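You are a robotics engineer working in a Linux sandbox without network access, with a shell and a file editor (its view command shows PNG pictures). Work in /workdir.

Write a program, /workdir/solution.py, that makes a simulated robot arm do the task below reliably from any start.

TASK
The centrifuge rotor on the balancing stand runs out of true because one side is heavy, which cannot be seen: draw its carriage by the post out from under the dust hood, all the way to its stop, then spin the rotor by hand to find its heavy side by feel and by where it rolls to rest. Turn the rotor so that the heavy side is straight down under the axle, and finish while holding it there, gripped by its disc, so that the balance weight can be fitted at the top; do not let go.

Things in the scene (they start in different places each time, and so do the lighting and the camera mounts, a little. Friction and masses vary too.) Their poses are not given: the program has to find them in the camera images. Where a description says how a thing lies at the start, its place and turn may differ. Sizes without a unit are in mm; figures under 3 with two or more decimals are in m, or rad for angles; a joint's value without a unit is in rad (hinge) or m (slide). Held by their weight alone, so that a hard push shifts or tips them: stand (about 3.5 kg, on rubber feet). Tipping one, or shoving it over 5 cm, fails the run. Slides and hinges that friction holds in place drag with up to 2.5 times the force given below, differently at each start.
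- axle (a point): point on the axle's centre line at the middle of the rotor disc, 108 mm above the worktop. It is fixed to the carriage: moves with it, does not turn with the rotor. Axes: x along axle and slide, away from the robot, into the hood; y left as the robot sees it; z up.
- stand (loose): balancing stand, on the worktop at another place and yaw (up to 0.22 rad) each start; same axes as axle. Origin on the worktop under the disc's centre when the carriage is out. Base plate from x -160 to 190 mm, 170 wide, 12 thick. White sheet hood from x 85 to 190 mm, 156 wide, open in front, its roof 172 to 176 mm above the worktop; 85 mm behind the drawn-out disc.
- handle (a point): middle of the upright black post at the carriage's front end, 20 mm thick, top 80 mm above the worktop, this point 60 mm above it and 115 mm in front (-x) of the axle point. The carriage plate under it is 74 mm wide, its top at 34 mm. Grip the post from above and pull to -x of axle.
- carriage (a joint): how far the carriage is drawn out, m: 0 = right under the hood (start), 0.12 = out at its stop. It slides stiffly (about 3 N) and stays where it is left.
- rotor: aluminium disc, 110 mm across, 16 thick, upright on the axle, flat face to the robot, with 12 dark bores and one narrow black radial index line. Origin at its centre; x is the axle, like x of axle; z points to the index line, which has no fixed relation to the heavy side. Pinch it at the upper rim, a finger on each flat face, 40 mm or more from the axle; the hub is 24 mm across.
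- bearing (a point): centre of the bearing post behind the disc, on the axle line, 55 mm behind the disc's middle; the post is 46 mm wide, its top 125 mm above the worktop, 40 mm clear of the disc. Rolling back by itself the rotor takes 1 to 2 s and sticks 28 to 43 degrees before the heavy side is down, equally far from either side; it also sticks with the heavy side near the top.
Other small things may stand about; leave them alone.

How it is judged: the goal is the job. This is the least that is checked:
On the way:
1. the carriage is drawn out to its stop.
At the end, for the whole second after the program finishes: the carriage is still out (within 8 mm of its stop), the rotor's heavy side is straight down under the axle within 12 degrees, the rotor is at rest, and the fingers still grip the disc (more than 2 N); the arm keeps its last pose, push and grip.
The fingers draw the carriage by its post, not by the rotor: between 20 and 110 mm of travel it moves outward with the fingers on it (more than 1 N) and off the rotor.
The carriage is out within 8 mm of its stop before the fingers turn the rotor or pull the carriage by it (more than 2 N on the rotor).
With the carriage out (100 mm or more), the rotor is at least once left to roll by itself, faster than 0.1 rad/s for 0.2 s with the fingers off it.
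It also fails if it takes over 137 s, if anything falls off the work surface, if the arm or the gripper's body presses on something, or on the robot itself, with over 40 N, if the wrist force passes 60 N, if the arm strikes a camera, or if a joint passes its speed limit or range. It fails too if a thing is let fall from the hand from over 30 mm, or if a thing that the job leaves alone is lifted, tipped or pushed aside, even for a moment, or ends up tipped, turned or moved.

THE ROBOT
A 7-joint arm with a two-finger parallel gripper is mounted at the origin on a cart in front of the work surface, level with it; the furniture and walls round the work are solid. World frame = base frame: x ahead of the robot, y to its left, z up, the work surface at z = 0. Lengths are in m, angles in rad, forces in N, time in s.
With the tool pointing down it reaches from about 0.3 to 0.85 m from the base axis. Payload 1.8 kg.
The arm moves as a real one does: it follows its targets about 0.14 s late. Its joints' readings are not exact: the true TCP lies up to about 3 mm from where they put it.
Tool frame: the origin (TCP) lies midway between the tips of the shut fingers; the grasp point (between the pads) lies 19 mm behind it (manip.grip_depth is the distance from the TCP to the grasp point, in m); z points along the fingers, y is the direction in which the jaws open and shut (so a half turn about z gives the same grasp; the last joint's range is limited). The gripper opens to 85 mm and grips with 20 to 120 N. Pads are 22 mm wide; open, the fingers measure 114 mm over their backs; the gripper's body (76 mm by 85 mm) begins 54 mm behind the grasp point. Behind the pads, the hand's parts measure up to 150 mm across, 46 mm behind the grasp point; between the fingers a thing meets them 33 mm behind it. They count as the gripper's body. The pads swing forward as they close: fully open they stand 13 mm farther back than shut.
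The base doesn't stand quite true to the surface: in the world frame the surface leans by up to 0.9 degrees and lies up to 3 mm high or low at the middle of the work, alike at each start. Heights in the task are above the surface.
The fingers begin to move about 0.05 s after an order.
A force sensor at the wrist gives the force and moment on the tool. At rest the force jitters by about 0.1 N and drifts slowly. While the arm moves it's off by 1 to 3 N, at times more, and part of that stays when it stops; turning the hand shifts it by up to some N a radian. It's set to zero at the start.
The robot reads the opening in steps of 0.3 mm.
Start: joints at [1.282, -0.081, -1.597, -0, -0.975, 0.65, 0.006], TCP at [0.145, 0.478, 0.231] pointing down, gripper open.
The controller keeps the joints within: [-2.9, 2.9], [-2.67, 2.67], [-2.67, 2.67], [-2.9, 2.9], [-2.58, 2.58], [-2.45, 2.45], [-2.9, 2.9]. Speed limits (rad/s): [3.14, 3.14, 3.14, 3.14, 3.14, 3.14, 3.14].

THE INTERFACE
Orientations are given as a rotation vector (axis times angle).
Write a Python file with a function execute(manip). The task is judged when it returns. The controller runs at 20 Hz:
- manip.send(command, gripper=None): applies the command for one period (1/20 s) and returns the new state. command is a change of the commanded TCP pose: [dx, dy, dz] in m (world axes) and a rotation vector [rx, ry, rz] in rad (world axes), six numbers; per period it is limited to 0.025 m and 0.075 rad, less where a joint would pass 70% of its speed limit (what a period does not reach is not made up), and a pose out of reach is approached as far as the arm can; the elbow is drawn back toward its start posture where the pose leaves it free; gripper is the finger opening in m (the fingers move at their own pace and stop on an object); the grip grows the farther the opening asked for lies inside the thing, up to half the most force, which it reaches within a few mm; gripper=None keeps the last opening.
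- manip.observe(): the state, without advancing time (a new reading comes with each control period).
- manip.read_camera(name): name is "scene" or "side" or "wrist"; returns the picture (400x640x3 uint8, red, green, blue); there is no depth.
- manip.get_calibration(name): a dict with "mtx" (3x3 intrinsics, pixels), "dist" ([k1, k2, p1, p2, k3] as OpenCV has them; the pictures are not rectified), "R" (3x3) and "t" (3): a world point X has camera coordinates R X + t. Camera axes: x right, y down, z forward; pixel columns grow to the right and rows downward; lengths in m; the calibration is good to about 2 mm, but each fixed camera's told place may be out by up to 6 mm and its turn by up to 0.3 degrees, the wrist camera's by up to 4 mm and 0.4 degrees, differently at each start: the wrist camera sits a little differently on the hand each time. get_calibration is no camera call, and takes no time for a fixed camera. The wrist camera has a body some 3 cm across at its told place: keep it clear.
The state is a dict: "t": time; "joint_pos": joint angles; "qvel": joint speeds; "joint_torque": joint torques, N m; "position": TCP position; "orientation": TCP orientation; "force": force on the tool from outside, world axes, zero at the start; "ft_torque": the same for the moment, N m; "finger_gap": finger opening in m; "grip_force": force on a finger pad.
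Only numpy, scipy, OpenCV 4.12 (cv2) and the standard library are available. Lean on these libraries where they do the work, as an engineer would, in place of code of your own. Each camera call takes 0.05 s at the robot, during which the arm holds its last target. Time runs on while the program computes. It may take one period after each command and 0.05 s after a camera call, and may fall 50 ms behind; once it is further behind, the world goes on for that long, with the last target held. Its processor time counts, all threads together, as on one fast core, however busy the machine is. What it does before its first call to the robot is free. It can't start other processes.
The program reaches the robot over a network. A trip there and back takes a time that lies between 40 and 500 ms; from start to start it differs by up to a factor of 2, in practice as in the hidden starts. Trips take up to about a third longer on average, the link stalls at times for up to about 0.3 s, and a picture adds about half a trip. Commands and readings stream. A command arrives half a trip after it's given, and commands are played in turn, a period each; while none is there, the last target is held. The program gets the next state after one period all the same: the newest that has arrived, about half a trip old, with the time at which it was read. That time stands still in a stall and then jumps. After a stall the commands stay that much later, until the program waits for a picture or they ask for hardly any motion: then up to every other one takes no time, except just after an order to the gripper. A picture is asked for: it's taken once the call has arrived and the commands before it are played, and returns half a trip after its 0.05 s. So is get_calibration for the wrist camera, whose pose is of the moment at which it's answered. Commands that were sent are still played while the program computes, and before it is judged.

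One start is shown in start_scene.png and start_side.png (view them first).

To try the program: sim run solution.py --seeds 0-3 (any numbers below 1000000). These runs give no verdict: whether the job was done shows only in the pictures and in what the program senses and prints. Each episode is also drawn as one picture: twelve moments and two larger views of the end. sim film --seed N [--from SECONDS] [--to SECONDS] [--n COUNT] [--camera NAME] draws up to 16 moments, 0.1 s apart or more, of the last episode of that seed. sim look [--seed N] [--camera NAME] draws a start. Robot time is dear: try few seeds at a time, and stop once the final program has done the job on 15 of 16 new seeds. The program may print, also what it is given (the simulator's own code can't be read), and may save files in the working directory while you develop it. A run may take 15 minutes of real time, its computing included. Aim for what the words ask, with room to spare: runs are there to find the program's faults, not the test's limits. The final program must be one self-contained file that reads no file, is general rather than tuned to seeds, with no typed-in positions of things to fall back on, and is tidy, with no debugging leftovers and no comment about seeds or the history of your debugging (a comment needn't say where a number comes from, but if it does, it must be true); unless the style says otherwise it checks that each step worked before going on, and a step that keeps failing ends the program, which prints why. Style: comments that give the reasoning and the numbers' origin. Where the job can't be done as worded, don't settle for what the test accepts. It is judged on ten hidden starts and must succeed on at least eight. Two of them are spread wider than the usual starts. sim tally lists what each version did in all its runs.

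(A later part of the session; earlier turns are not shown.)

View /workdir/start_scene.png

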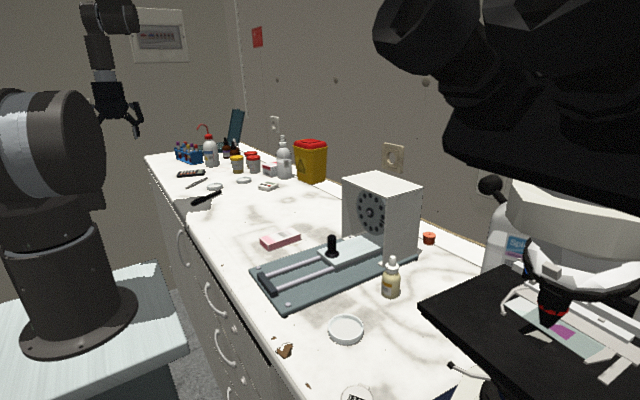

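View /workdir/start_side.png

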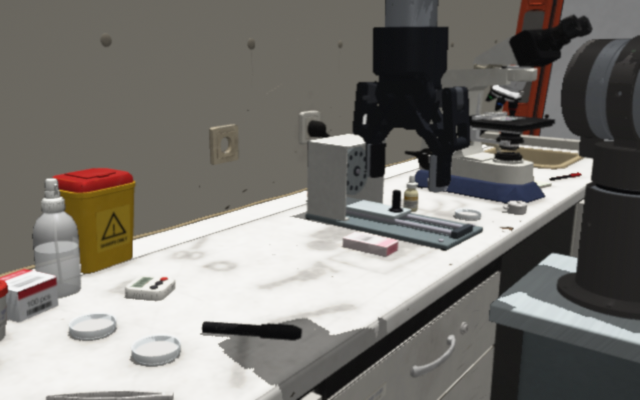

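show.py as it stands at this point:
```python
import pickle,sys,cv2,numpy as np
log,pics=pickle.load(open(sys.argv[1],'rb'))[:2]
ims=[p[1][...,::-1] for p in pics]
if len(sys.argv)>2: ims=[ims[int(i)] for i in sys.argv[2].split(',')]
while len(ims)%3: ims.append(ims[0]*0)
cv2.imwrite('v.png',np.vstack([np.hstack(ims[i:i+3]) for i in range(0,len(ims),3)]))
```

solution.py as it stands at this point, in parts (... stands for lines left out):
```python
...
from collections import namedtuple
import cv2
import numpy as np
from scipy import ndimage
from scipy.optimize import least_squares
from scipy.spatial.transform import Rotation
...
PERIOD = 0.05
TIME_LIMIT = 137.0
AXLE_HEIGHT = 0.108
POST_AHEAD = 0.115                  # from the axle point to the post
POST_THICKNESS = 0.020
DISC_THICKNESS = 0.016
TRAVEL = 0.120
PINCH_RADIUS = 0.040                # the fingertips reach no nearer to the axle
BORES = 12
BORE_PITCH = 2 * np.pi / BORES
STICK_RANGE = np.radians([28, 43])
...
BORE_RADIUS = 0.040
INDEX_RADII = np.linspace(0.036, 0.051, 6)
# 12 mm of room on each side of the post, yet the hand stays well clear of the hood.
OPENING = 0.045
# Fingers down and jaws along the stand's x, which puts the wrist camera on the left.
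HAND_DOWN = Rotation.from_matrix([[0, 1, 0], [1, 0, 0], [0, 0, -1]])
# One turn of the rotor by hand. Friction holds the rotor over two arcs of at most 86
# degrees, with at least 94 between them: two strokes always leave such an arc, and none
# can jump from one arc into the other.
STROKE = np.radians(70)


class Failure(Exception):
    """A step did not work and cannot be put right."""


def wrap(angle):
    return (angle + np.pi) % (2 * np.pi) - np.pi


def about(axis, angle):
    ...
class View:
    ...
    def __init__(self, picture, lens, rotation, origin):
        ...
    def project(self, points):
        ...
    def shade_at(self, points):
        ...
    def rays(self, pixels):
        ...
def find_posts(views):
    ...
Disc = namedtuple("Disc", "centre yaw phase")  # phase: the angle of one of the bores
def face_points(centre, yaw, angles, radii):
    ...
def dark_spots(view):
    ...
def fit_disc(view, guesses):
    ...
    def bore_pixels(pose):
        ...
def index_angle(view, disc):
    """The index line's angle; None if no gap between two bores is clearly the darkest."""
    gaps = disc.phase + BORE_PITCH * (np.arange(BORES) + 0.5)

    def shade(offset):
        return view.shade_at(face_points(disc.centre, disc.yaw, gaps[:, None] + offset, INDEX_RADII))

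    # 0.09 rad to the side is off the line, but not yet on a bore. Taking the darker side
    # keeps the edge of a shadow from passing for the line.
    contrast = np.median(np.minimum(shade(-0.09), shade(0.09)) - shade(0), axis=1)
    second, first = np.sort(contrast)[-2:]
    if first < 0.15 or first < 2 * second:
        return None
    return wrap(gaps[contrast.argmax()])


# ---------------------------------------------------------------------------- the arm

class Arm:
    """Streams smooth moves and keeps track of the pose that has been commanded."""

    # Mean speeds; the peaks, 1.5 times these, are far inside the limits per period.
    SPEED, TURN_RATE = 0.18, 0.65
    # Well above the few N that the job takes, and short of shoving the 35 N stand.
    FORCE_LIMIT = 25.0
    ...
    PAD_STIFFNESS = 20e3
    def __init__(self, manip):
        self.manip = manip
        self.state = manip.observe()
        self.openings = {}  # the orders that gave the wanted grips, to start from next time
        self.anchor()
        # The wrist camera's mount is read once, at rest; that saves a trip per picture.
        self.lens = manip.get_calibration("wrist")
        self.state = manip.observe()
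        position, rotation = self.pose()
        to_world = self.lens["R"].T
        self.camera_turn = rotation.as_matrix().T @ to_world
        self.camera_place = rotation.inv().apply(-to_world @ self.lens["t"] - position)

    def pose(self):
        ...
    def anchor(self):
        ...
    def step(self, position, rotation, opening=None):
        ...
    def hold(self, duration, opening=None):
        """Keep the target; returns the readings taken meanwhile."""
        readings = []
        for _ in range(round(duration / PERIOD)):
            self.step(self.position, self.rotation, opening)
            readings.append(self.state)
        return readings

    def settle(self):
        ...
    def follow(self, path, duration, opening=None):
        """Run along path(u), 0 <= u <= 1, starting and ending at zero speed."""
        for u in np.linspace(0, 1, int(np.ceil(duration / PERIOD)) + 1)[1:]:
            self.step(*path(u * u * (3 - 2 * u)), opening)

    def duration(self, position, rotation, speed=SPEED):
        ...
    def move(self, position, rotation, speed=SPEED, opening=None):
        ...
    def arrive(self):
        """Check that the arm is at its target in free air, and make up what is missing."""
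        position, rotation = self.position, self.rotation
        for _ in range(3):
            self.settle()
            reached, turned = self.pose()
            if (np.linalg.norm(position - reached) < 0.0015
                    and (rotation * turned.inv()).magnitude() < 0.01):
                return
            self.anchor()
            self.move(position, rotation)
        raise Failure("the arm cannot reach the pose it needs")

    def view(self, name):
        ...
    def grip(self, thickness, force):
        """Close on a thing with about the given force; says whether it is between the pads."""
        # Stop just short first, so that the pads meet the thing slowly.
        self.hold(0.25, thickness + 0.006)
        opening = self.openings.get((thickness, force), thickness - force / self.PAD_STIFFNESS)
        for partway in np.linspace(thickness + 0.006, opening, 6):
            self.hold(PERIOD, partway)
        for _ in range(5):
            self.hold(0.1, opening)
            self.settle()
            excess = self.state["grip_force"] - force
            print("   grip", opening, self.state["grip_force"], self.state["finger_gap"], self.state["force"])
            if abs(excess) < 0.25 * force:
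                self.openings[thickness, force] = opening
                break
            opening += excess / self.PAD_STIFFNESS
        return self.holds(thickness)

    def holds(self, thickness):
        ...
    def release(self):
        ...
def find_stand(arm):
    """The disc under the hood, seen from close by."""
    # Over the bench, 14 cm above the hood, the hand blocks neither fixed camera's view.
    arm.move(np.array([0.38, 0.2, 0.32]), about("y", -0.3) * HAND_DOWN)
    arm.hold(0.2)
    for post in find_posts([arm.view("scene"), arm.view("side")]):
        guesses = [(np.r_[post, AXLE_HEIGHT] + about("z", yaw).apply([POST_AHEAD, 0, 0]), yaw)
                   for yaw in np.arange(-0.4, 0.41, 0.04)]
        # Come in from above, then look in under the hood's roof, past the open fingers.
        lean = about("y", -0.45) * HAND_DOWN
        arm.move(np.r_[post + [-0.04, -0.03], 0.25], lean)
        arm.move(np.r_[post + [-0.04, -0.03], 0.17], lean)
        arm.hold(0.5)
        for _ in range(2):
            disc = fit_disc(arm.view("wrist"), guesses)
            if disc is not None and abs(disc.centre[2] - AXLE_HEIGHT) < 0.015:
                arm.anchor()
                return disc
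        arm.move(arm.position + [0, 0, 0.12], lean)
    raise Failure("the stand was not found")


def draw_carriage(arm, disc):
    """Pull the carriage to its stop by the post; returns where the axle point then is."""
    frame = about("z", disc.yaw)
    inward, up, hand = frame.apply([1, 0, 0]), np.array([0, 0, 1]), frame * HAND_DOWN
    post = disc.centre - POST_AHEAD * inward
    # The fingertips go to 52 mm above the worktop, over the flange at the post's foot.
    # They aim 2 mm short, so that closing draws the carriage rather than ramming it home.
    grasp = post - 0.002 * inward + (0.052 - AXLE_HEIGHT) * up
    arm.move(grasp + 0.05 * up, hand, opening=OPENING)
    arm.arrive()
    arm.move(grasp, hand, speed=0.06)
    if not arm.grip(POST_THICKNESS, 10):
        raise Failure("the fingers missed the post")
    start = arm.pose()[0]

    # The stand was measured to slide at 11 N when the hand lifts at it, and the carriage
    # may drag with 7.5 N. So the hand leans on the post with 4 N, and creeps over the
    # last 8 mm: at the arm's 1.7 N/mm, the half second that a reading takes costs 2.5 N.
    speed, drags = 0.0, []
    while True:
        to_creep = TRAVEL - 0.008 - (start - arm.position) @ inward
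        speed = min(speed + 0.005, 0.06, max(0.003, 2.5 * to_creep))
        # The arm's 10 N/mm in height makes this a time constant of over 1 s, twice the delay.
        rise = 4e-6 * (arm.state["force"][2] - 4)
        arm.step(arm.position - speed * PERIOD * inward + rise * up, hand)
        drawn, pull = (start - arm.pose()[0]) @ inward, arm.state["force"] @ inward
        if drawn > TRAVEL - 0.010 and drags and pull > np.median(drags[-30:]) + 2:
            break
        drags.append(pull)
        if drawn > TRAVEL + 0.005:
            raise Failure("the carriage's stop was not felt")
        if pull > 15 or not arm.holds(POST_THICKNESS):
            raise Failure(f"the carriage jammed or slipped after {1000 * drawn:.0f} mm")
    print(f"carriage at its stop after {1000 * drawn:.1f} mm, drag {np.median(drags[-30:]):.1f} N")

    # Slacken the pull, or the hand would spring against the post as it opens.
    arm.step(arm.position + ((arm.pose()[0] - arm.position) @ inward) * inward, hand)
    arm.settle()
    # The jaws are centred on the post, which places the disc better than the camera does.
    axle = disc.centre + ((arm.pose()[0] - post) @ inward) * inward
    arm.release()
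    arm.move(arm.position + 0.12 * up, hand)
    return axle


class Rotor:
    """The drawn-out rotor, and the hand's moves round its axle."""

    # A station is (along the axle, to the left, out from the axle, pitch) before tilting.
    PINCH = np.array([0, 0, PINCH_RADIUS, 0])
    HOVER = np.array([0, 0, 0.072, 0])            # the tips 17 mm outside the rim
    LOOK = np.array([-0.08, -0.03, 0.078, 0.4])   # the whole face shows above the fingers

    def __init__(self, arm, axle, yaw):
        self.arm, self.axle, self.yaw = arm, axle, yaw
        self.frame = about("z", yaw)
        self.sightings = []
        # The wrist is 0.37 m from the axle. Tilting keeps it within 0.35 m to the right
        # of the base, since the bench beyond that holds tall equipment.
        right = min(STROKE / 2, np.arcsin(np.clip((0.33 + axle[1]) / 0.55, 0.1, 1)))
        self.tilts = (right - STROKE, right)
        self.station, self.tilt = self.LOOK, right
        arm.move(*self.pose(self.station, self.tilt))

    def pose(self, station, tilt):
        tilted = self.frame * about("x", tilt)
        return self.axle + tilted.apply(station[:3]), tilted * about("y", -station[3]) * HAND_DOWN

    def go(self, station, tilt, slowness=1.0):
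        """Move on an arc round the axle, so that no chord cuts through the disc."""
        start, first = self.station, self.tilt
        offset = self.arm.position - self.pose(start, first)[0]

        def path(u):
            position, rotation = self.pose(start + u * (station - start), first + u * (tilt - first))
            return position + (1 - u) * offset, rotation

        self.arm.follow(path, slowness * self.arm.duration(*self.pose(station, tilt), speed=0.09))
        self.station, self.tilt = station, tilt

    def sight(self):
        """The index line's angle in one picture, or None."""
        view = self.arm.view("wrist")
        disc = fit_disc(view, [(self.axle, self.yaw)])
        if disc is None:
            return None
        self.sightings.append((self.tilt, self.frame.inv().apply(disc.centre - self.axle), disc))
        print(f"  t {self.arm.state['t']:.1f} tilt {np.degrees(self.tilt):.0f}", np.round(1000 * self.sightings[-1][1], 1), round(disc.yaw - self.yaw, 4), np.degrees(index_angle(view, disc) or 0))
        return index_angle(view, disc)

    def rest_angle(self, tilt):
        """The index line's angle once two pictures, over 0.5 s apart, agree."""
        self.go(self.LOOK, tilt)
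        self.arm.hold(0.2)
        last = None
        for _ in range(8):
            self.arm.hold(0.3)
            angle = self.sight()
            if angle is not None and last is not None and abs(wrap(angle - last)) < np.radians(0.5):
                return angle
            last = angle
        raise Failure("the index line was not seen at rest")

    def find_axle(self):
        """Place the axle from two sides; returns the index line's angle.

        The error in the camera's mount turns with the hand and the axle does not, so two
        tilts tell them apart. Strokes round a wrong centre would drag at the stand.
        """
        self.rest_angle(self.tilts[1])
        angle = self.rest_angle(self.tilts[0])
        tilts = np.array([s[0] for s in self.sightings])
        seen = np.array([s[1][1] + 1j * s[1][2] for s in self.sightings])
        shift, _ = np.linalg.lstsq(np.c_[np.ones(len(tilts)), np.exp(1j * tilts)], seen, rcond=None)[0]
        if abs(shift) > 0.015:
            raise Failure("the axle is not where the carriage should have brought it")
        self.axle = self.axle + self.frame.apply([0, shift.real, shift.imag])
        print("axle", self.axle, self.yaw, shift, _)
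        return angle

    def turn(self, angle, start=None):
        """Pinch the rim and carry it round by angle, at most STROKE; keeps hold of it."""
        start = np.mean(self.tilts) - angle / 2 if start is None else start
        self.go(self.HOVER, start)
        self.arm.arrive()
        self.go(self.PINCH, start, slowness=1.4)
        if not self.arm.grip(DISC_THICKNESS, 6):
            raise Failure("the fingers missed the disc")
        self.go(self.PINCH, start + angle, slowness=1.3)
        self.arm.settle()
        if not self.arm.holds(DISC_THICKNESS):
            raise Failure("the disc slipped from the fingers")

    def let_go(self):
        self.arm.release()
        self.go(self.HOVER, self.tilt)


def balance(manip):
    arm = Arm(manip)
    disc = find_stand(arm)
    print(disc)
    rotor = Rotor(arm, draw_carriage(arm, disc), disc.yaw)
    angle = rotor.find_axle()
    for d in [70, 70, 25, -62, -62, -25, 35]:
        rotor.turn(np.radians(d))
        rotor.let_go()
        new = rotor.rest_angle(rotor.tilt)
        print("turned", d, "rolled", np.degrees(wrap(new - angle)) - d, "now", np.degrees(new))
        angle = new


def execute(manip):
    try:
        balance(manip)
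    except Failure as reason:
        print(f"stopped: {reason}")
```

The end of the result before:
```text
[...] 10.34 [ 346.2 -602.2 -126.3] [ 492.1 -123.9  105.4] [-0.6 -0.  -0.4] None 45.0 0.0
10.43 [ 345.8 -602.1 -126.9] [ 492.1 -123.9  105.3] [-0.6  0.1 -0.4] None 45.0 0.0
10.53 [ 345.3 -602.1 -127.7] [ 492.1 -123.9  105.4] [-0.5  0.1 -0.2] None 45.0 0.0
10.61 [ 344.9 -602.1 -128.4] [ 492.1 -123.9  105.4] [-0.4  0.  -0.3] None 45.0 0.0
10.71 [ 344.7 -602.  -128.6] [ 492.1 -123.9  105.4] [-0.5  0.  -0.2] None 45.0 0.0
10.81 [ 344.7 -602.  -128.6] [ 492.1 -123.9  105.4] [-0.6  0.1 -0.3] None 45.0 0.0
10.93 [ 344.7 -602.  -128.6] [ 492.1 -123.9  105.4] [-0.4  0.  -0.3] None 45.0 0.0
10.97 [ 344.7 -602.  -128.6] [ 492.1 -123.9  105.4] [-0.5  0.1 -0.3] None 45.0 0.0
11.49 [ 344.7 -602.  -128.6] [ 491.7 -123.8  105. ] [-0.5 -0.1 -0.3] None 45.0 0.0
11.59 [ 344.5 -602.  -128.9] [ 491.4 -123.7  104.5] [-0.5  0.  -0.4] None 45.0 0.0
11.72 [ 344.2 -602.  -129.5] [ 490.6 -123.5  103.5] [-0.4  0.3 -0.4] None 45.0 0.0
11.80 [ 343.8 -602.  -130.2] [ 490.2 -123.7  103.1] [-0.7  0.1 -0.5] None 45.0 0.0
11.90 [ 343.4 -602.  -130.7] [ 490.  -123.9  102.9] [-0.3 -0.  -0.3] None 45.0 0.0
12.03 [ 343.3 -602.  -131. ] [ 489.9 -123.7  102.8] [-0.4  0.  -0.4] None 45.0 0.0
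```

```bash
cd /workdir; python3 - <<'E'
s=open('solution.py').read()
s=s.replace('''        """Check that the arm is at its target in free air, and make up what is missing."""
''','''        """Check that the arm is at its target in free air, and make up what is missing.

        It creeps over the last 3 mm by itself; only more than that means lost commands.
        """
''').replace("< 0.0015\n","< 0.005\n").replace(".magnitude() < 0.01)",".magnitude() < 0.025)").replace('''                return
            self.anchor()''','''                return
            print("   off", position - reached)
            self.hold(0.7)
            self.anchor()''')
s=s.replace('''    for post in find_posts([arm.view("scene"), arm.view("side")]):
''','''    views = [arm.view("scene"), arm.view("side")]
    arm.hold(0.3)
    arm.anchor()  # the very first reading is some 3 mm below where the arm settles
    for post in find_posts(views):
''').replace('''                arm.anchor()
                return disc''','''                return disc''')
open('solution.py','w').write(s)
E
cat solution.py wrap.py > dev.py; sim run dev.py --seeds 3
```

```text
seed 3: ran (75.73 s)
  peaks (forces smoothed over 0.04 s; joint_speed as a share of its limit): {'wrist_N': 20.22, 'joint_speed': 0.61}
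  printed:
    Disc(centre=array([ 0.60722575, -0.11890995,  0.10875563]), yaw=np.float64(0.04157188672008014), phase=np.float64(1.0491447260684823))
       grip 0.0195 7.337111731030745 0.019722 [ 4.86845034  1.87808221 -1.99888093]
       grip 0.01936685558655154 9.225599044875707 0.019722 [ 4.88335782  2.07733424 -2.16838224]
    carriage at its stop after 120.1 mm, drag 6.0 N
      t 26.4 tilt 22 [-1.5 -1.2 -1.2] 0.0006 135.0943958989514
      t 27.3 tilt 22 [-1.9 -0.3 -1.4] 0.0015 135.17777787229454
      t 30.4 tilt -48 [2.7 5.4 2. ] 0.0018 135.492096419717
      t 31.3 tilt -48 [1.2 4.8 0.7] 0.0018 135.42278932791933
    axle [ 0.48851263 -0.11977162  0.10462573] 0.04157188672008014 (0.0040727845856219835-0.004129895193606949j) (-0.0033956492557441122+0.004435222466645447j)
       grip 0.0157 6.858939751982689 0.015916 [2.6375419  4.52805779 1.85797297]
      t 41.5 tilt 22 [-1.9 -4.4  2.8] -0.0016 -59.928971882713654
      t 42.5 tilt 22 [-1.7 -4.7  3.1] -0.0018 -59.804406221991535
    turned 70 rolled 94.77280445008913 now -59.804406221991535
       grip 0.0157 6.617674380540848 0.015916 [1.49713088 2.04266432 1.52128819]
      t 53.8 tilt 22 [-2.1 -4.6  3. ] -0.0028 9.168623392780757
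      t 54.8 tilt 22 [-2.2 -4.8  3.5] -0.0028 9.189983306960418
    turned 70 rolled -1.005610471048044 now 9.189983306960418
       grip 0.0157 6.653767302632332 0.015916 [ 0.31562093  0.56860006 -0.28724033]
      t 64.0 tilt -0 [-1.4 -4.3  3.3] -0.0015 9.17269493138262
      t 64.9 tilt -0 [-1.1 -4.1  4.1] -0.003 9.089443708500468
    turned 25 rolled -25.10053959845995 now 9.089443708500468
       grip 0.0157 8.186111524701118 0.015916 [-4.4949714  -0.57048826  3.47731007]
       grip 0.015809305576235055 8.429369330406189 0.015916 [-5.10674519 -0.87499754  5.53154538]
       grip 0.015930774042755363 5.97234271466732 0.015916 [-5.014037   -0.88485818  5.27365621]
    stopped: the disc slipped from the fingers
    data/r15042821.pkl
seed 3 drawn, picture: /workdir/pics/film_10_3.png
1 run
```

```bash
cd /workdir; cat > feel.py <<'E'
import pickle,sys,numpy as np
from scipy.spatial.transform import Rotation as Ro
np.set_printoptions(precision=1, suppress=True, linewidth=200)
log,pics=pickle.load(open(sys.argv[1],'rb')); ax=np.array(eval(sys.argv[2])); F=Ro.from_euler('z',float(sys.argv[3]))
for s in log[::int(sys.argv[4])]:
    p=F.inv().apply(s['position']-ax)
    if abs(p[0])<0.01 and np.hypot(p[1],p[2])<0.046:
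        z=F.inv().apply(Ro.from_rotvec(s['orientation']).apply([0,0,-1])); t=np.arctan2(-z[1],z[2]); T=F*Ro.from_euler('x',t)
        print(f"{s['t']:.2f} tilt {np.degrees(t):6.1f}",T.inv().apply(s['position']-ax)*1000,'F',T.inv().apply(s['force']),'M',T.inv().apply(s['ft_torque']*1000),f"{s['finger_gap']*1000:.1f} {s['grip_force']:.1f}")
E
python3 feel.py data/r15042821.pkl "[0.48851263,-0.11977162,0.10462573]" 0.0416 3; python3 show.py data/r15042821.pkl 2,3,5,7,9,11
```

View /workdir/v.png

```text
9.22 tilt    0.1 [ 0.7 -3.9 -4. ] F [-0.6  0.2 -0.3] M [-20.2  15.2  -5.2] 45.0 0.0
9.28 tilt    0.1 [ 0.9 -3.9 -3.7] F [-0.5 -0.1 -0.2] M [-15.6  11.3  -2.6] 45.0 0.0
9.53 tilt    0.0 [ 1.6 -3.9 -2.3] F [-0.5 -0.2 -0.2] M [-16.2  17.   10.4] 45.0 0.0
9.63 tilt    0.0 [ 1.7 -3.9 -2.2] F [-0.5  0.1 -0.2] M [-12.3  14.6   6. ] 45.0 0.0
9.80 tilt   -0.0 [ 2.8 -4.2 -2.1] F [-1.   0.3  0. ] M [-2.8 49.7 -0.5] 45.0 0.0
9.95 tilt   -0.2 [ 6.4 -5.3 -8.3] F [ 0.3 -0.4  0.8] M [-15.9  -6.2   8. ] 45.0 0.0
10.09 tilt   -0.0 [  2.3  -4.1 -24.3] F [-0.3  0.5 -0.7] M [-12.4  31.1  -1.9] 45.0 0.0
10.28 tilt    0.0 [  1.7  -4.  -40.6] F [ 0.2 -0.5 -0.2] M [-13.8  12.6   3.5] 45.0 0.0
34.23 tilt  -48.0 [-0.5 -0.2 41.6] F [-0.2  0.6 -0.8] M [577.7   8.9   4.8] 43.6 0.0
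34.36 tilt  -48.0 [-0.  -0.  40.5] F [-0.1  0.4 -0.5] M [582.2  18.7  13.1] 25.6 0.0
34.49 tilt  -47.9 [ 0.3  0.3 40.3] F [-0.3  0.6 -0.4] M [578.4   6.7   9. ] 22.1 0.0
34.68 tilt  -47.9 [ 0.7  0.8 40.1] F [-0.4  0.5 -0.3] M [579.7  16.7  15. ] 18.3 0.0
35.29 tilt  -47.9 [ 1.1  1.  40. ] F [2.8 1.6 4.5] M [ 803.3 -653.4   -9.5] 15.9 6.9
35.42 tilt  -47.9 [ 1.1  1.  40. ] F [2.9 1.6 5. ] M [ 801.3 -683.5   -7.5] 15.9 6.9
35.49 tilt  -47.9 [ 1.1  1.  40. ] F [2.9 1.4 5.1] M [ 803.2 -692.5   -3.8] 15.9 7.0
35.75 tilt  -47.9 [ 1.1  1.  40. ] F [3.2 1.6 5. ] M [ 809.  -683.5    2.4] 15.9 7.0
35.90 tilt  -47.8 [ 1.2  0.9 39.9] F [ 1.2  2.3 10.7] M [ 856.9 -305.2  -66.2] 15.9 7.6
36.05 tilt  -46.5 [ 1.1  1.8 39.5] F [1.5 2.4 9.9] M [ 884.6 -333.6  -89.9] 15.9 8.1
36.12 tilt  -45.3 [ 1.1  1.7 39.6] F [1.4 3.1 9.4] M [ 996.7 -314.6  -75.6] 15.9 8.0
36.35 tilt  -40.1 [ 1.   1.4 39.9] F [ 2.9  3.7 12.3] M [1170.3 -675.6  -74.2] 15.9 8.5
36.49 tilt  -35.7 [ 0.8  1.4 39.3] F [ 3.9  2.  13.3] M [ 1013.3 -1011.    -90.4] 15.9 9.0
36.64 tilt  -30.3 [ 0.6  1.4 39.5] F [ 3.4  4.1 15.8] M [1041.3 -999.5  -77.8] 15.9 9.3
36.80 tilt  -24.0 [ 0.4  1.2 39.8] F [ 4.   4.6 17.5] M [ 1072.7 -1012.    -63.2] 15.9 9.6
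36.95 tilt  -18.1 [ 0.2  0.6 39.8] F [ 5.3  3.6 17.6] M [  858.7 -1096.2   -45.7] 15.9 9.9
36.95 tilt  -18.1 [ 0.2  0.6 39.8] F [ 5.3  3.6 17.6] M [  858.7 -1096.2   -45.7] 15.9 9.9
37.25 tilt   -5.5 [-0.3  0.2 40.3] F [5.7 5.3 9.4] M [  953.3 -1152.8    38.2] 15.9 8.6
37.33 tilt   -3.2 [-0.5 -2.6 40.1] F [ 6.5  1.6 10.6] M [  523.5 -1176.8   108.5] 15.9 9.4
37.54 tilt    2.3 [-0.7 -1.9 40.1] F [ 4.4 -0.3 10. ] M [-276.3 -976.7    1.8] 15.9 8.9
37.67 tilt    6.8 [-0.8 -1.9 40.2] F [ 3.8  0.4 12.5] M [  95.2 -802.8   70.7] 15.9 9.5
37.77 tilt   10.4 [-0.9 -2.  40.4] F [ 2.5  2.7 14.5] M [ 356.4 -601.7  115.2] 15.9 10.0
37.95 tilt   15.5 [-1.1 -2.1 40.4] F [ 2.4  2.9 14.2] M [ 357.1 -566.8  103.5] 15.9 10.4
38.57 tilt   21.6 [-1.3 -3.3 40.2] F [ 2.2  0.6 13.1] M [-110.4 -527.8   86.5] 15.9 10.5
38.70 tilt   21.6 [-1.3 -3.3 40.2] F [ 2.2  0.5 13.1] M [-142.7 -523.8   90.8] 15.9 10.4
38.81 tilt   21.6 [-1.3 -3.3 40.2] F [ 2.3  0.4 13.1] M [-140.7 -526.4   94.4] 15.9 10.4
38.98 tilt   21.6 [-1.3 -3.3 40.2] F [ 2.1  0.5 13. ] M [-141.4 -529.3   96.4] 15.9 10.4
39.08 tilt   22.0 [-5.7 -0.8 36.6] F [-1.5  0.1 -0.7] M [-282.6   96.4   -0.6] 28.0 0.0
39.32 tilt   22.2 [-4.1  0.4 37. ] F [-0.7 -0.2 -0.6] M [-318.1   40.3    1.1] 45.0 0.0
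39.43 tilt   22.2 [-2.7  0.7 37.9] F [-0.1 -0.2  0.2] M [-301.8    0.2  -11.2] 45.0 0.0
39.59 tilt   22.2 [-1.5  0.4 42.8] F [-0.1  0.1 -0.7] M [-297.2   19.1   -1.3] 45.0 0.0
46.50 tilt  -48.0 [-0.2 -0.  41.1] F [-0.1  0.4 -0.8] M [575.5   7.   11.2] 41.5 0.0
46.63 tilt  -48.0 [ 0.2  0.  40.4] F [-0.4  0.2 -0.5] M [580.7  13.   16.4] 22.8 0.0
46.84 tilt  -47.9 [ 0.5  0.3 40.3] F [-0.3  0.3 -0.4] M [579.9   5.2  10.9] 20.8 0.0
47.00 tilt  -47.9 [ 0.7  0.6 40.2] F [ 0.   0.2 -0.2] M [558.  -14.7  14.9] 17.0 0.0
47.54 tilt  -47.9 [ 1.1  0.6 40.2] F [1.7 0.2 2.7] M [ 552.6 -409.4    2.7] 15.9 6.6
47.66 tilt  -47.9 [ 1.1  0.6 40.2] F [2.1 0.4 3. ] M [ 605.6 -497.4    2.8] 15.9 6.7
47.83 tilt  -47.9 [ 1.1  0.5 40.2] F [2.6 0.7 3.2] M [ 654.2 -599.2    3.7] 15.9 6.7
47.99 tilt  -47.9 [ 1.1  0.5 40.2] F [3.  1.1 3.1] M [ 710.6 -681.     6.1] 15.9 6.7
48.10 tilt  -47.8 [ 1.1  0.6 40.1] F [ 2.2  0.4 10.6] M [ 568.4 -572.3  -46.6] 15.9 7.7
48.25 tilt  -46.3 [ 1.1  1.1 40. ] F [2.4 0.6 9.6] M [ 618.7 -638.   -70.7] 15.9 7.8
48.35 tilt  -44.5 [ 1.   0.9 40.1] F [3.1 2.  8.6] M [ 752.1 -676.3  -41.5] 15.9 7.8
48.49 tilt  -41.2 [ 0.9  0.8 40.3] F [4.3 3.  9.9] M [ 909.3 -900.1  -37.6] 15.9 8.0
48.75 tilt  -34.5 [ 0.7  0.4 39.7] F [ 6.5  0.2 13.8] M [  304.8 -1429.    -64.9] 15.9 8.6
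48.81 tilt  -32.9 [ 0.6  1.6 38.7] F [ 7.4  2.9 13.8] M [  719.4 -1525.   -100.3] 15.9 9.3
49.03 tilt  -24.6 [ 0.4  1.9 38.8] F [ 6.9  3.5 13.1] M [  869.  -1506.    -45.4] 15.9 9.6
49.13 tilt  -20.5 [ 0.2  1.8 39. ] F [ 6.4  3.1 15.4] M [  933.3 -1487.6   -28.9] 15.9 9.9
49.33 tilt  -12.3 [-0.   1.7 39.4] F [ 4.6  4.5 19.3] M [ 1064.9 -1066.3     4.8] 15.9 10.2
49.49 tilt   -5.3 [-0.4  1.7 39.8] F [ 6.4  5.9 10.3] M [ 1130.6 -1430.5    72.3] 15.9 8.8
49.62 tilt   -0.1 [-0.6  1.8 40. ] F [ 5.8  5.7 13. ] M [ 1195.1 -1355.5   106.9] 15.9 9.3
49.80 tilt    6.8 [-0.8  1.5 40.2] F [ 4.7  6.1 14.6] M [ 1087.2 -1061.6    66.2] 15.9 10.0
49.94 tilt   11.6 [-1.   0.8 40.2] F [ 4.   5.4 15.6] M [1003.6 -825.9   68.7] 15.9 10.4
50.09 tilt   15.8 [-1.2  0.5 40.3] F [ 3.   5.8 16.4] M [ 938.6 -823.5   90.8] 15.9 10.7
50.24 tilt   19.1 [-1.3  0.2 40.3] F [ 3.   5.7 17.7] M [ 916.7 -810.7  111.3] 15.9 10.9
50.85 tilt   22.0 [-1.3 -0.1 40.2] F [ 3.6  4.3 15.3] M [ 529.2 -825.1   75.9] 15.9 10.7
51.02 tilt   22.0 [-1.3 -0.1 40.2] F [ 3.7  4.2 15.2] M [ 528.3 -825.1   84.7] 15.9 10.7
51.19 tilt   22.0 [-1.3 -0.1 40.2] F [ 3.5  4.2 15.3] M [ 524.2 -822.2   85.1] 15.9 10.7
51.36 tilt   22.2 [-4.9  0.7 37.2] F [-1.   1.3 -0.3] M [-194.5   54.5    0.5] 24.2 0.0
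51.48 tilt   22.1 [-4.1  0.2 37.9] F [0.3 0.  1. ] M [-320.7  -30.1   -4. ] 42.9 0.0
51.64 tilt   22.3 [-4.4  1.  37.1] F [-0.6  0.  -0.4] M [-311.2   -6.3   -7. ] 45.0 0.0
51.81 tilt   22.2 [-2.5  0.6 38.5] F [-0.1 -0.1  0. ] M [-293.8   14.4   -8.5] 45.0 0.0
51.93 tilt   22.2 [-0.8 -0.1 45.1] F [ 0.2 -0.   0.5] M [-309.8   15.2   -6.3] 45.0 0.0
58.27 tilt  -25.5 [-0.3  0.3 41.3] F [-0.5  0.1 -0.6] M [330.   21.6   4.6] 43.6 0.0
58.42 tilt  -25.5 [ 0.2  0.  40.4] F [-0.2  0.4 -0.4] M [318.9  11.   19.8] 22.5 0.0
58.55 tilt  -25.5 [ 0.3  0.1 40.3] F [-0.1  0.2 -0.2] M [337.1   8.8   7.5] 22.1 0.0
58.74 tilt  -25.5 [ 0.1  0.2 40.1] F [-0.6  0.4 -0.3] M [313.8 -31.1   6.8] 17.0 0.2
59.32 tilt  -25.5 [ 0.6  0.3 40.1] F [ 0.1  0.6 -0.3] M [ 344.6 -151.8   10.2] 15.9 6.7
59.39 tilt  -25.5 [ 0.6  0.3 40.1] F [ 0.3  0.6 -0.2] M [ 344.4 -145.3   21.6] 15.9 6.7
59.62 tilt  -25.4 [ 0.6  0.3 40.1] F [0.1 1.1 0.5] M [ 452.1 -129.4   17.3] 15.9 6.7
59.78 tilt  -25.4 [ 0.6  0.3 40.1] F [0.1 2.3 2.9] M [ 625.6 -148.9   24.4] 15.9 7.0
59.89 tilt  -24.8 [ 0.6  0.5 39.6] F [-0.3  3.6 16.4] M [754.3 -86.6 -58.2] 15.9 8.9
60.05 tilt  -21.2 [ 0.4  2.1 37.8] F [ 2.8  4.2 14.8] M [1089.2 -721.6  -78.4] 15.9 10.0
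60.23 tilt  -15.0 [ 0.1  2.  38.1] F [ 2.1  6.4 16.2] M [1311.7 -634.3  -44.5] 15.9 10.5
60.38 tilt   -9.0 [-0.1  1.4 38.5] F [4.  7.2 7.3] M [1519.  -785.5   35.1] 15.9 8.8
60.50 tilt   -4.8 [-0.3  0.1 38.7] F [3.  6.7 8.3] M [1333.2 -843.7   67.3] 15.9 8.9
61.04 tilt   -0.7 [-0.5 -1.1 38.8] F [3.3 3.9 7.9] M [ 734.4 -780.1   25.3] 15.9 8.8
61.25 tilt   -0.7 [-0.5 -1.1 38.8] F [3.3 4.  8. ] M [ 718.1 -779.4   20.2] 15.9 8.8
61.35 tilt   -0.7 [-0.5 -1.1 38.8] F [3.3 3.9 7.9] M [ 720.2 -779.    34.4] 15.9 8.8
61.53 tilt   -0.6 [-4.7 -1.  36.5] F [-0.5 -0.6 -0. ] M [ 2.2 19.4  3.5] 32.9 0.0
61.70 tilt   -0.5 [-3.1 -0.4 37.9] F [-0.5  0.6 -0.2] M [21.4 23.  -1.8] 45.0 0.0
61.84 tilt   -0.5 [-1.7 -0.4 39.2] F [-0.1  0.6 -0.1] M [ 6.3 17.9  7.6] 45.0 0.0
61.96 tilt   -0.5 [-1.3 -0.2 39.6] F [-0.1  0.3 -0.3] M [-0.7  9.4 -2.8] 45.0 0.0
62.12 tilt   -0.5 [ 0.1 -0.4 41.9] F [-0.5  0.1 -0.4] M [4.  9.9 3.3] 45.0 0.0
67.83 tilt   18.0 [-0.1  0.5 42.4] F [-0.2  0.7 -0.3] M [-253.7    8.1   -7.7] 45.0 0.0
67.95 tilt   18.0 [ 0.   0.3 40.9] F [-0.4  0.4  0.2] M [-251.1   16.8    6.9] 45.0 0.0
68.17 tilt   18.0 [ 0.2  0.1 40.3] F [-0.2  0.7  0.3] M [-253.1   11.2   -8.5] 22.1 0.0
68.29 tilt   18.0 [ 0.1  0.1 40.1] F [-0.1  0.5  0.4] M [-251.9    4.3   -8.7] 21.1 0.0
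69.02 tilt   18.1 [-1.   0.4 40. ] F [-4.6  0.8  3.7] M [-173.8  848.1   45. ] 15.9 8.2
69.12 tilt   18.1 [-1.   0.4 40. ] F [-5.   0.8  3.9] M [-156.6  910.9   46.2] 15.9 8.2
69.35 tilt   18.1 [-1.   0.4 40. ] F [-5.3  1.1  5.2] M [-92.3 971.   43.2] 15.9 8.4
69.86 tilt   18.1 [-1.   0.4 39.9] F [-5.1  1.1  5.5] M [-91.4 967.8  46. ] 15.9 8.4
70.00 tilt   18.1 [-1.   0.4 40. ] F [-5.2  1.2  5.4] M [-89.2 974.4  43.1] 15.9 8.4
70.18 tilt   18.1 [-1.   0.4 40. ] F [-5.3  1.1  5.2] M [-95.9 971.9  35.3] 15.9 8.4
70.31 tilt   18.1 [-1.   0.4 40. ] F [-5.2  1.1  5.5] M [-81.9 973.3  41. ] 15.9 8.4
70.94 tilt   18.1 [-1.   0.4 39.9] F [-5.1  1.1  5.1] M [-84.2 978.   34.9] 15.9 6.0
71.03 tilt   18.1 [-1.   0.4 39.9] F [-5.1  1.   5.1] M [-82.4 969.2  31.8] 15.9 6.0
71.27 tilt   18.1 [-1.   0.4 39.9] F [-5.1  1.2  5.3] M [-87.9 974.2  28.2] 15.9 6.0
71.43 tilt   18.0 [-0.5  0.9 39.7] F [-6.5 -0.4 10.6] M [-310.4 1268.6   35.7] 15.9 6.4
71.58 tilt   16.9 [ 0.1  1.7 38.3] F [-5.7  0.2 10.2] M [-215.8  940.    30.4] 15.9 6.9
71.71 tilt   14.8 [ 0.1  1.6 38.2] F [-4.2  0.5 10.6] M [-207.   846.5   37.5] 15.9 7.1
71.79 tilt   12.9 [ 0.2  1.5 38.2] F [-4.4 -0.   8.8] M [-268.2  777.3   39.4] 15.9 6.9
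72.03 tilt    6.4 [ 0.4  3.2 37.7] F [-3.   0.2  4.5] M [-315.2  420.5  -13.6] 15.9 6.1
72.16 tilt    3.0 [ 0.5  4.2 37.4] F [-1.6 -0.8 -0.7] M [-510.2  302.7  -40.4] 15.9 5.5
72.25 tilt    1.7 [ 0.5  3.5 37.4] F [-0.9  2.6  3.1] M [620.1  25.8  70.1] 15.9 5.6
72.47 tilt   -6.1 [ 0.8  2.5 37.2] F [ 0.8 -1.7 -2.6] M [-123.6 -179.4   36.3] 15.9 4.8
72.58 tilt  -10.5 [ 1.   2.6 37. ] F [ 2.  -2.6 -4.3] M [-389.4 -344.7    2.3] 15.9 4.2
72.78 tilt  -18.4 [ 1.4  3.4 38.4] F [-1.8 -1.6 -5.5] M [-146.2   54.1   22.1] 15.9 2.7
72.91 tilt  -23.8 [ 1.7  3.5 39.7] F [-3.1 -2.6 -3.6] M [-161.6  410.1   35.5] 15.9 2.1
73.08 tilt  -29.9 [ 1.9  4.4 39.9] F [-1.6 -2.8 -2.5] M [-86.1 378.5  23.8] 15.9 1.8
73.23 tilt  -35.0 [ 2.  5. 40.] F [-1.7 -1.5 -2.3] M [-22.7 341.2   2.3] 15.9 1.7
73.38 tilt  -38.7 [ 2.1  5.5 40.1] F [-1.  -1.9 -2.7] M [ 10.5 306.1  -0.5] 15.9 1.7
```

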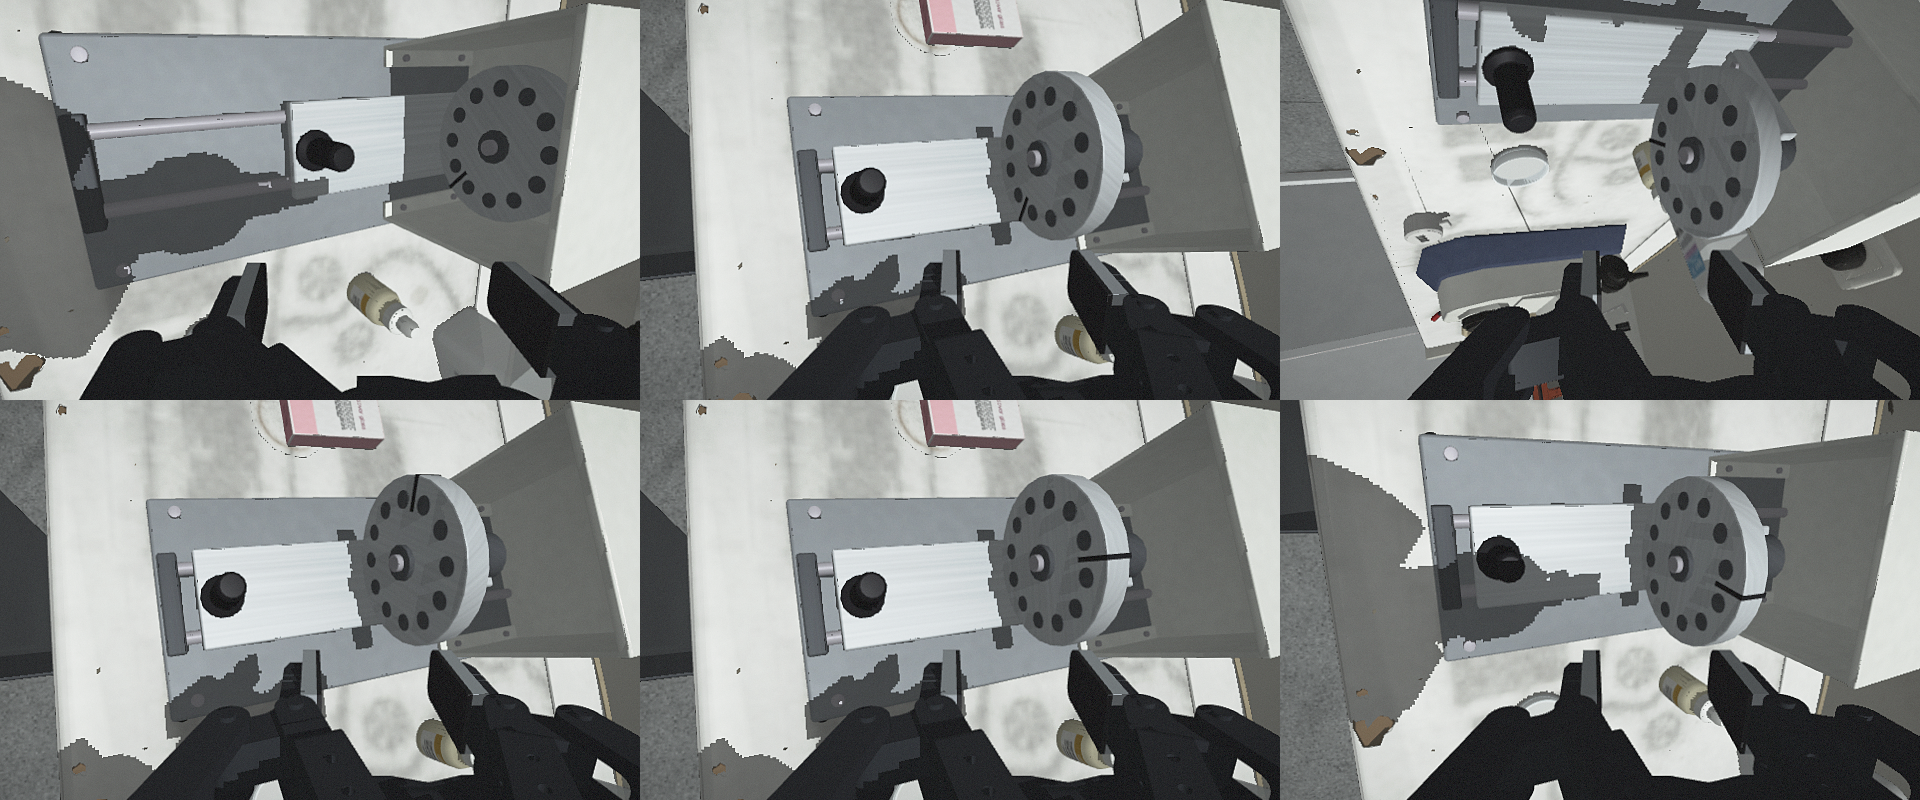

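```bash
cd /workdir; python3 - <<'E'
s=open('solution.py').read()

# ---- vision: final check from the fixed cameras
s=s.replace('''# ---------------------------------------------------------------------------- the arm
''','''def ring_offset(views, axle, yaw, index):
    """How far the rotor is turned past the given index angle, up to half a bore pitch.

    This is for the fixed cameras, which see the disc while it is held, but with bores too
    small to pick out singly: whole rings are tried instead. None if no view shows one.
    """
    offsets = np.radians(np.arange(-15, 15))
    spokes = index + offsets[:, None] + BORE_PITCH / 2 * np.arange(2 * BORES)  # gap, bore, ...
    ring = face_points(axle, yaw, spokes, BORE_RADIUS)
    best_score, best = 0.1, None
    for view in views:
        # The camera's own error may shift the ring by a centimetre across its picture.
        shifts = np.mgrid[-0.012:0.0121:0.0015, -0.012:0.0121:0.0015].reshape(2, -1).T
        shade = view.shade_at(ring + (shifts @ view.rotation[:, :2].T)[:, None, None])
        gaps, bores = shade[..., 0::2], shade[..., 1::2]
        contrast = np.minimum(gaps, np.roll(gaps, -1, axis=-1)) - bores
        score = np.clip(contrast, -0.1, 0.7).mean(-1).max(0)
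        print("   ring", round(float(score.max()), 2), round(float(score.min()), 2), score.argmax() - 15)
        if score.max() > best_score:
            best_score, best = score.max(), offsets[score.argmax()]
    return best


# ---------------------------------------------------------------------------- the arm
''')
s=s.replace('''            print("   off", position - reached)
''','').replace('''            print("   grip", opening, self.state["grip_force"], self.state["finger_gap"], self.state["force"])
''','').replace("0.25 * force","0.4 * force")
s=s.replace('''    # Well above the few N that the job takes, and short of shoving the 35 N stand.
    FORCE_LIMIT = 25.0''','''    # The pads slip on the disc at up to some 25 N; the task allows 60 N at the wrist.
    FORCE_LIMIT = 40.0''')
s=s.replace('''        for u in np.linspace(0, 1, int(np.ceil(duration / PERIOD)) + 1)[1:]:
            self.step(*path(u * u * (3 - 2 * u)), opening)
''','''        readings = []
        for u in np.linspace(0, 1, int(np.ceil(duration / PERIOD)) + 1)[1:]:
            self.step(*path(u * u * (3 - 2 * u)), opening)
            readings.append(self.state)
        return readings
''').replace('''starting and ending at zero speed."""''','''from rest to rest; returns the readings meanwhile."""''')
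s=s.replace('''        """Keep the target; returns the readings taken meanwhile."""
        readings = []
        for _ in range(round(duration / PERIOD)):
            self.step(self.position, self.rotation, opening)
            readings.append(self.state)
        return readings
''','''        for _ in range(round(duration / PERIOD)):
            self.step(self.position, self.rotation, opening)
''')
a=s.index('class Rotor')
s=s[:a]+'''class Rotor:
    """The drawn-out rotor, and the hand's moves round its axle."""

    # A station is (along the axle, to the left, out from the axle, pitch) before tilting.
    # The pinch aims 1 mm short, so that it holds the carriage to its stop, not off it.
    PINCH = np.array([-0.001, 0, PINCH_RADIUS, 0])
    HOVER = np.array([-0.001, 0, 0.072, 0])      # the tips 17 mm outside the rim
    LOOK = np.array([-0.08, -0.03, 0.078, 0.4])  # the whole face shows beside the fingers

    def __init__(self, arm, axle, yaw):
        self.arm, self.axle, self.yaw = arm, axle, yaw
        self.frame = about("z", yaw)
        self.skew = 0.0       # m along the axle per rad of tilt
        self.expected = None  # where the camera saw the disc, relative to the tilted hand
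        # The hand and wrist are 0.55 m long from the axle. They stay within 0.33 m to the
        # right of the base, as tall equipment stands beyond; the rest of a stroke is left.
        right = min(STROKE / 2, np.arcsin(np.clip((0.33 + axle[1]) / 0.55, 0.1, 1)))
        self.tilts = (right - STROKE, right)
        self.station, self.tilt = self.LOOK, right
        arm.move(*self.pose(self.station, self.tilt))

    def pose(self, station, tilt):
        tilted = self.frame * about("x", tilt)
        position = self.axle + tilted.apply(station[:3] + [self.skew * tilt, 0, 0])
        return position, tilted * about("y", -station[3]) * HAND_DOWN

    def go(self, station, tilt, slowness=1.0):
        """Move on an arc round the axle, so that no chord cuts through the disc."""
        start, first = self.station, self.tilt
        offset = self.arm.position - self.pose(start, first)[0]  # if the axle was corrected
        self.station, self.tilt = station, tilt

        def path(u):
            position, rotation = self.pose(start + u * (station - start), first + u * (tilt - first))
            return position + (1 - u) * offset, rotation

        return self.arm.follow(path, slowness * self.arm.duration(*path(1), speed=0.09))

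    def look(self, tilt):
        """The index angle and the disc's centre, once two pictures in a row show it at rest."""
        self.go(self.LOOK, tilt)
        self.arm.hold(0.2)
        last = None
        for _ in range(8):
            self.arm.hold(0.3)
            view = self.arm.view("wrist")
            disc = fit_disc(view, [(self.axle, self.yaw)])
            angle = None if disc is None else index_angle(view, disc)
            if None not in (angle, last) and abs(wrap(angle - last)) < np.radians(0.5):
                return angle, disc.centre
            last = angle
        raise Failure("the index line was not seen at rest")

    def from_hand(self, point):
        position, rotation = self.pose(self.PINCH, self.tilt)
        return rotation.inv().apply(point - position)

    def find_axle(self):
        """Place the axle from both ends of a stroke; returns the index angle.

        The error in the camera's mount turns with the hand and the axle does not, so two
        tilts tell them apart. Strokes round a wrong centre would drag at the stand.
        """
        left, right = self.tilts
        _, from_right = self.look(right)
        angle, from_left = self.look(left)
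        seen = self.frame.inv().apply([from_left - self.axle, from_right - self.axle])
        # In the disc's plane, as complex numbers: seen = shift + mount error * e^(i tilt).
        shift, _ = np.linalg.solve([[1, np.exp(1j * left)], [1, np.exp(1j * right)]],
                                   seen[:, 1] + 1j * seen[:, 2])
        if abs(shift) > 0.015 or abs(seen[:, 0].mean()) > 0.012:
            raise Failure("the rotor is not where the carriage should have brought it")
        self.axle = self.axle + self.frame.apply([0, shift.real, shift.imag])
        # The joints' errors also move the hand along the axle as it tilts, by a few mm.
        self.skew = (seen[1, 0] - seen[0, 0]) / STROKE
        self.expected = self.from_hand(from_left)
        print("   axle", self.axle.round(4).tolist(), round(self.yaw, 4), np.round(seen * 1000, 1).tolist(), np.round(shift * 1000, 1))
        return angle

    def pad_angle(self, state):
        """The angle of the middle of the pads' hold, 7 mm behind the tips.

        The pads pivot on the disc, so this tells its turn better than the hand's tilt does.
        """
        pads = state["position"] + Rotation.from_rotvec(state["orientation"]).apply([0, 0, -0.007])
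        _, y, z = self.frame.inv().apply(pads - self.axle)
        return np.arctan2(-y, z)

    def pinch(self, tilt):
        for _ in range(2):
            self.go(self.HOVER, tilt)
            self.arm.arrive()
            self.go(self.PINCH, tilt, slowness=1.4)
            if self.arm.grip(DISC_THICKNESS, LIGHT_GRIP):
                return
            self.let_go()
        raise Failure("the fingers keep missing the disc")

    def carry(self, angle):
        """Turn the pinched disc; returns the turn made and the push it took at the rim."""
        start = self.pad_angle(self.arm.state)
        readings = self.go(self.PINCH, self.tilt + angle, slowness=1.3)
        self.arm.settle()
        if not self.arm.holds(DISC_THICKNESS):
            raise Failure("the disc slipped from the fingers")
        pushes = [0.0]
        for state in readings:
            at = self.pad_angle(state)
            if abs(at - start) > 0.1 * abs(angle):  # under way
                ahead = np.sign(angle) * self.frame.apply([0, -np.cos(at), -np.sin(at)])
                pushes.append(-state["force"] @ ahead)
        return self.pad_angle(self.arm.state) - start, np.median(pushes)

    def let_go(self):
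        self.arm.release()
        self.go(self.HOVER, self.tilt)

    def spin(self, angle):
        """One stroke, after which the rotor is left to itself; returns as carry does."""
        self.pinch(np.mean(self.tilts) - angle / 2)
        result = self.carry(angle)
        self.let_go()
        return result

    def rest_angle(self):
        """The index angle at which the rotor has stopped, with the carriage still in place."""
        angle, centre = self.look(self.tilt)
        print("   drift", np.round(1000 * (self.from_hand(centre) - self.expected), 1))
        if np.linalg.norm(self.from_hand(centre) - self.expected) > 0.008:
            raise Failure("the carriage or the stand has been pushed out of place")
        return angle


def first_rest(rotor, angle):
    """Spin on until the rotor rolls by itself; returns its rest and the side it came from."""
    for _ in range(3):
        turned, _ = rotor.spin(STROKE)
        rest = rotor.rest_angle()
        rolled = wrap(rest - angle - turned)
        print(f"turned {np.degrees(turned):.0f} deg, rolled {np.degrees(rolled):.0f} deg, "
              f"index at {np.degrees(rest):.1f} deg")
        # Less than this could be the pads' slip, which is a few degrees.
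        if abs(rolled) > np.radians(15):
            return rest, -np.sign(rolled)
        angle = rest
    raise Failure("the rotor does not roll by itself")


def find_heavy_side(rotor, rest, side):
    """Let it roll from the other side; returns the index angles (heavy side down, now)."""
    for _ in range(2):
        # Two strokes of 60 degrees take the heavy side through the bottom and up to about
        # level. Only the second lifts it, so that one must feel the harder; both cover
        # the same poses, which cancels the force sensor's error.
        _, lowering = rotor.spin(-side * np.radians(60))
        _, lifting = rotor.spin(-side * np.radians(60))
        other = rotor.rest_angle()
        stick = side * wrap(rest - other) / 2
        print(f"felt {lowering:.1f} N lowering, {lifting:.1f} N lifting, index at "
              f"{np.degrees(other):.1f} deg: sticks {np.degrees(stick):.1f} deg short")
        slack = np.radians(3)
        if lifting > lowering and STICK_RANGE[0] - slack < stick < STICK_RANGE[1] + slack:
            return wrap(other + side * stick), other
        rest, side = other, -side
    raise Failure("the rests and the feel do not agree on a heavy side")


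def hold_heavy_side_down(rotor, goal, angle):
    """Turn the index line from angle to goal, and keep hold."""
    arm, turn = rotor.arm, wrap(goal - angle)
    # End as far to one side as the tilts allow, up to 40 degrees: that leaves the top
    # free for the balance weight.
    left, right = rotor.tilts
    end = max(left + max(turn, 0), right + min(turn, 0), key=abs)
    end = max(end, np.radians(-40))
    rotor.pinch(end - turn)
    error = -turn
    for _ in range(3):
        error += rotor.carry(-error)[0]
        print("   by hand", np.degrees(error))
        # The pads cannot feel their own slip; the fixed cameras see it.
        seen = ring_offset([arm.view("scene"), arm.view("side")], rotor.axle, rotor.yaw, goal)
        error = error if seen is None else seen
        if abs(error) < np.radians(4):
            break
    else:
        raise Failure(f"the rotor stays {np.degrees(error):.0f} degrees off")
    # Grip firmly for the fitting, and let the arm creep to rest.
    arm.hold(0.8, DISC_THICKNESS - 2 * LIGHT_GRIP / arm.PAD_STIFFNESS)
    arm.settle()
    if not arm.holds(DISC_THICKNESS):
        raise Failure("the disc slipped from the fingers")
    print(f"holding the heavy side down: {np.degrees(error):.0f} deg off by the "
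          f"{'hand alone' if seen is None else 'cameras'}, grip {arm.state['grip_force']:.0f} N")


def execute(manip):
    try:
        arm = Arm(manip)
        disc = find_stand(arm)
        rotor = Rotor(arm, draw_carriage(arm, disc), disc.yaw)
        rest, side = first_rest(rotor, rotor.find_axle())
        goal, angle = find_heavy_side(rotor, rest, side)
        hold_heavy_side_down(rotor, goal, angle)
    except Failure as reason:
        print(f"stopped: {reason}")
'''
s=s.replace('arm.grip(POST_THICKNESS, 10)','arm.grip(POST_THICKNESS, LIGHT_GRIP)')
s=s.replace('''STROKE = np.radians(70)
''','''STROKE = np.radians(70)
# The joints' friction takes the hand 1 to 3 mm off its path, so the pads must be able to
# slip: a 21 N grip put over 30 N on the axle, while a 6 N grip faded to under 2 N.
LIGHT_GRIP = 11.0
''')
open('solution.py','w').write(s)
E
cat > audit.py <<'E'

_h=hold_heavy_side_down
def hold_heavy_side_down(rotor,goal,angle):
    _h(rotor,goal,angle); print('AUDIT done at',rotor.arm.state['t'],'goal',np.degrees(goal))
    rotor.let_go(); a=rotor.rest_angle(); print('AUDIT wrist error',np.degrees(wrap(a-goal)))
E
cat solution.py audit.py wrap.py > dev.py; sim run dev.py --seeds 2-3
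```

```text
seed 2: ran (101.76 s, 0.33 s of it while the program computed)
  peaks (forces smoothed over 0.04 s; joint_speed as a share of its limit): {'wrist_N': 28.42, 'joint_speed': 0.68}
  printed:
    carriage at its stop after 120.1 mm, drag 3.2 N
       axle [0.4476, -0.1554, 0.1044] -0.1766 [[2.8, 5.1, 3.1], [-0.6, -0.3, -1.8]] (5.9-3.2j)
       drift [-0.   0.6  0.2]
    turned 76 deg, rolled 61 deg, index at 43.2 deg
       drift [-0.4  0.5 -0. ]
    felt 5.0 N lowering, 4.9 N lifting, index at 119.4 deg: sticks 38.1 deg short
       drift [ 0.  -0.  -0.2]
    felt 4.6 N lowering, 5.1 N lifting, index at 43.6 deg: sticks 37.9 deg short
       by hand 4.750634085837698
       ring 0.41 0.14 5
       ring 0.5 0.13 7
       by hand -2.160675054427474
       ring 0.45 0.17 -3
       ring 0.52 0.13 -2
    holding the heavy side down: -2 deg off by the cameras, grip 25 N
    AUDIT done at 96.0083 goal 81.46858163285694
       drift [-0.5  0.6  0.2]
    AUDIT wrist error -4.378690073007107
    data/r15230132.pkl
seed 3: ran (76.73 s, 0.2 s of it while the program computed)
  peaks (forces smoothed over 0.04 s; joint_speed as a share of its limit): {'wrist_N': 30.74, 'joint_speed': 0.61}
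  printed:
    carriage at its stop after 120.1 mm, drag 6.0 N
       axle [0.4885, -0.1207, 0.105] 0.0416 [[1.4, 4.5, 0.5], [-2.1, -0.4, -1.1]] (3.2-3.7j)
       drift [-0.2  0.4 -0.1]
    turned 77 deg, rolled 88 deg, index at -59.8 deg
       drift [-0.4  0.4  0.1]
    felt 3.7 N lowering, 6.0 N lifting, index at 8.9 deg: sticks 34.4 deg short
       by hand 0.57129523962366
       ring 0.61 0.19 0
       ring 0.32 0.1 1
    holding the heavy side down: 0 deg off by the cameras, grip 24 N
    AUDIT done at 71.1167 goal -25.45450401173199
       drift [-0.2  0.4  0.1]
    AUDIT wrist error 0.9318496613939811
    data/r15230129.pkl
seed 2 drawn, picture: /workdir/pics/film_12_2.png
seed 3 drawn, picture: /workdir/pics/film_12_3.png
2 run
```

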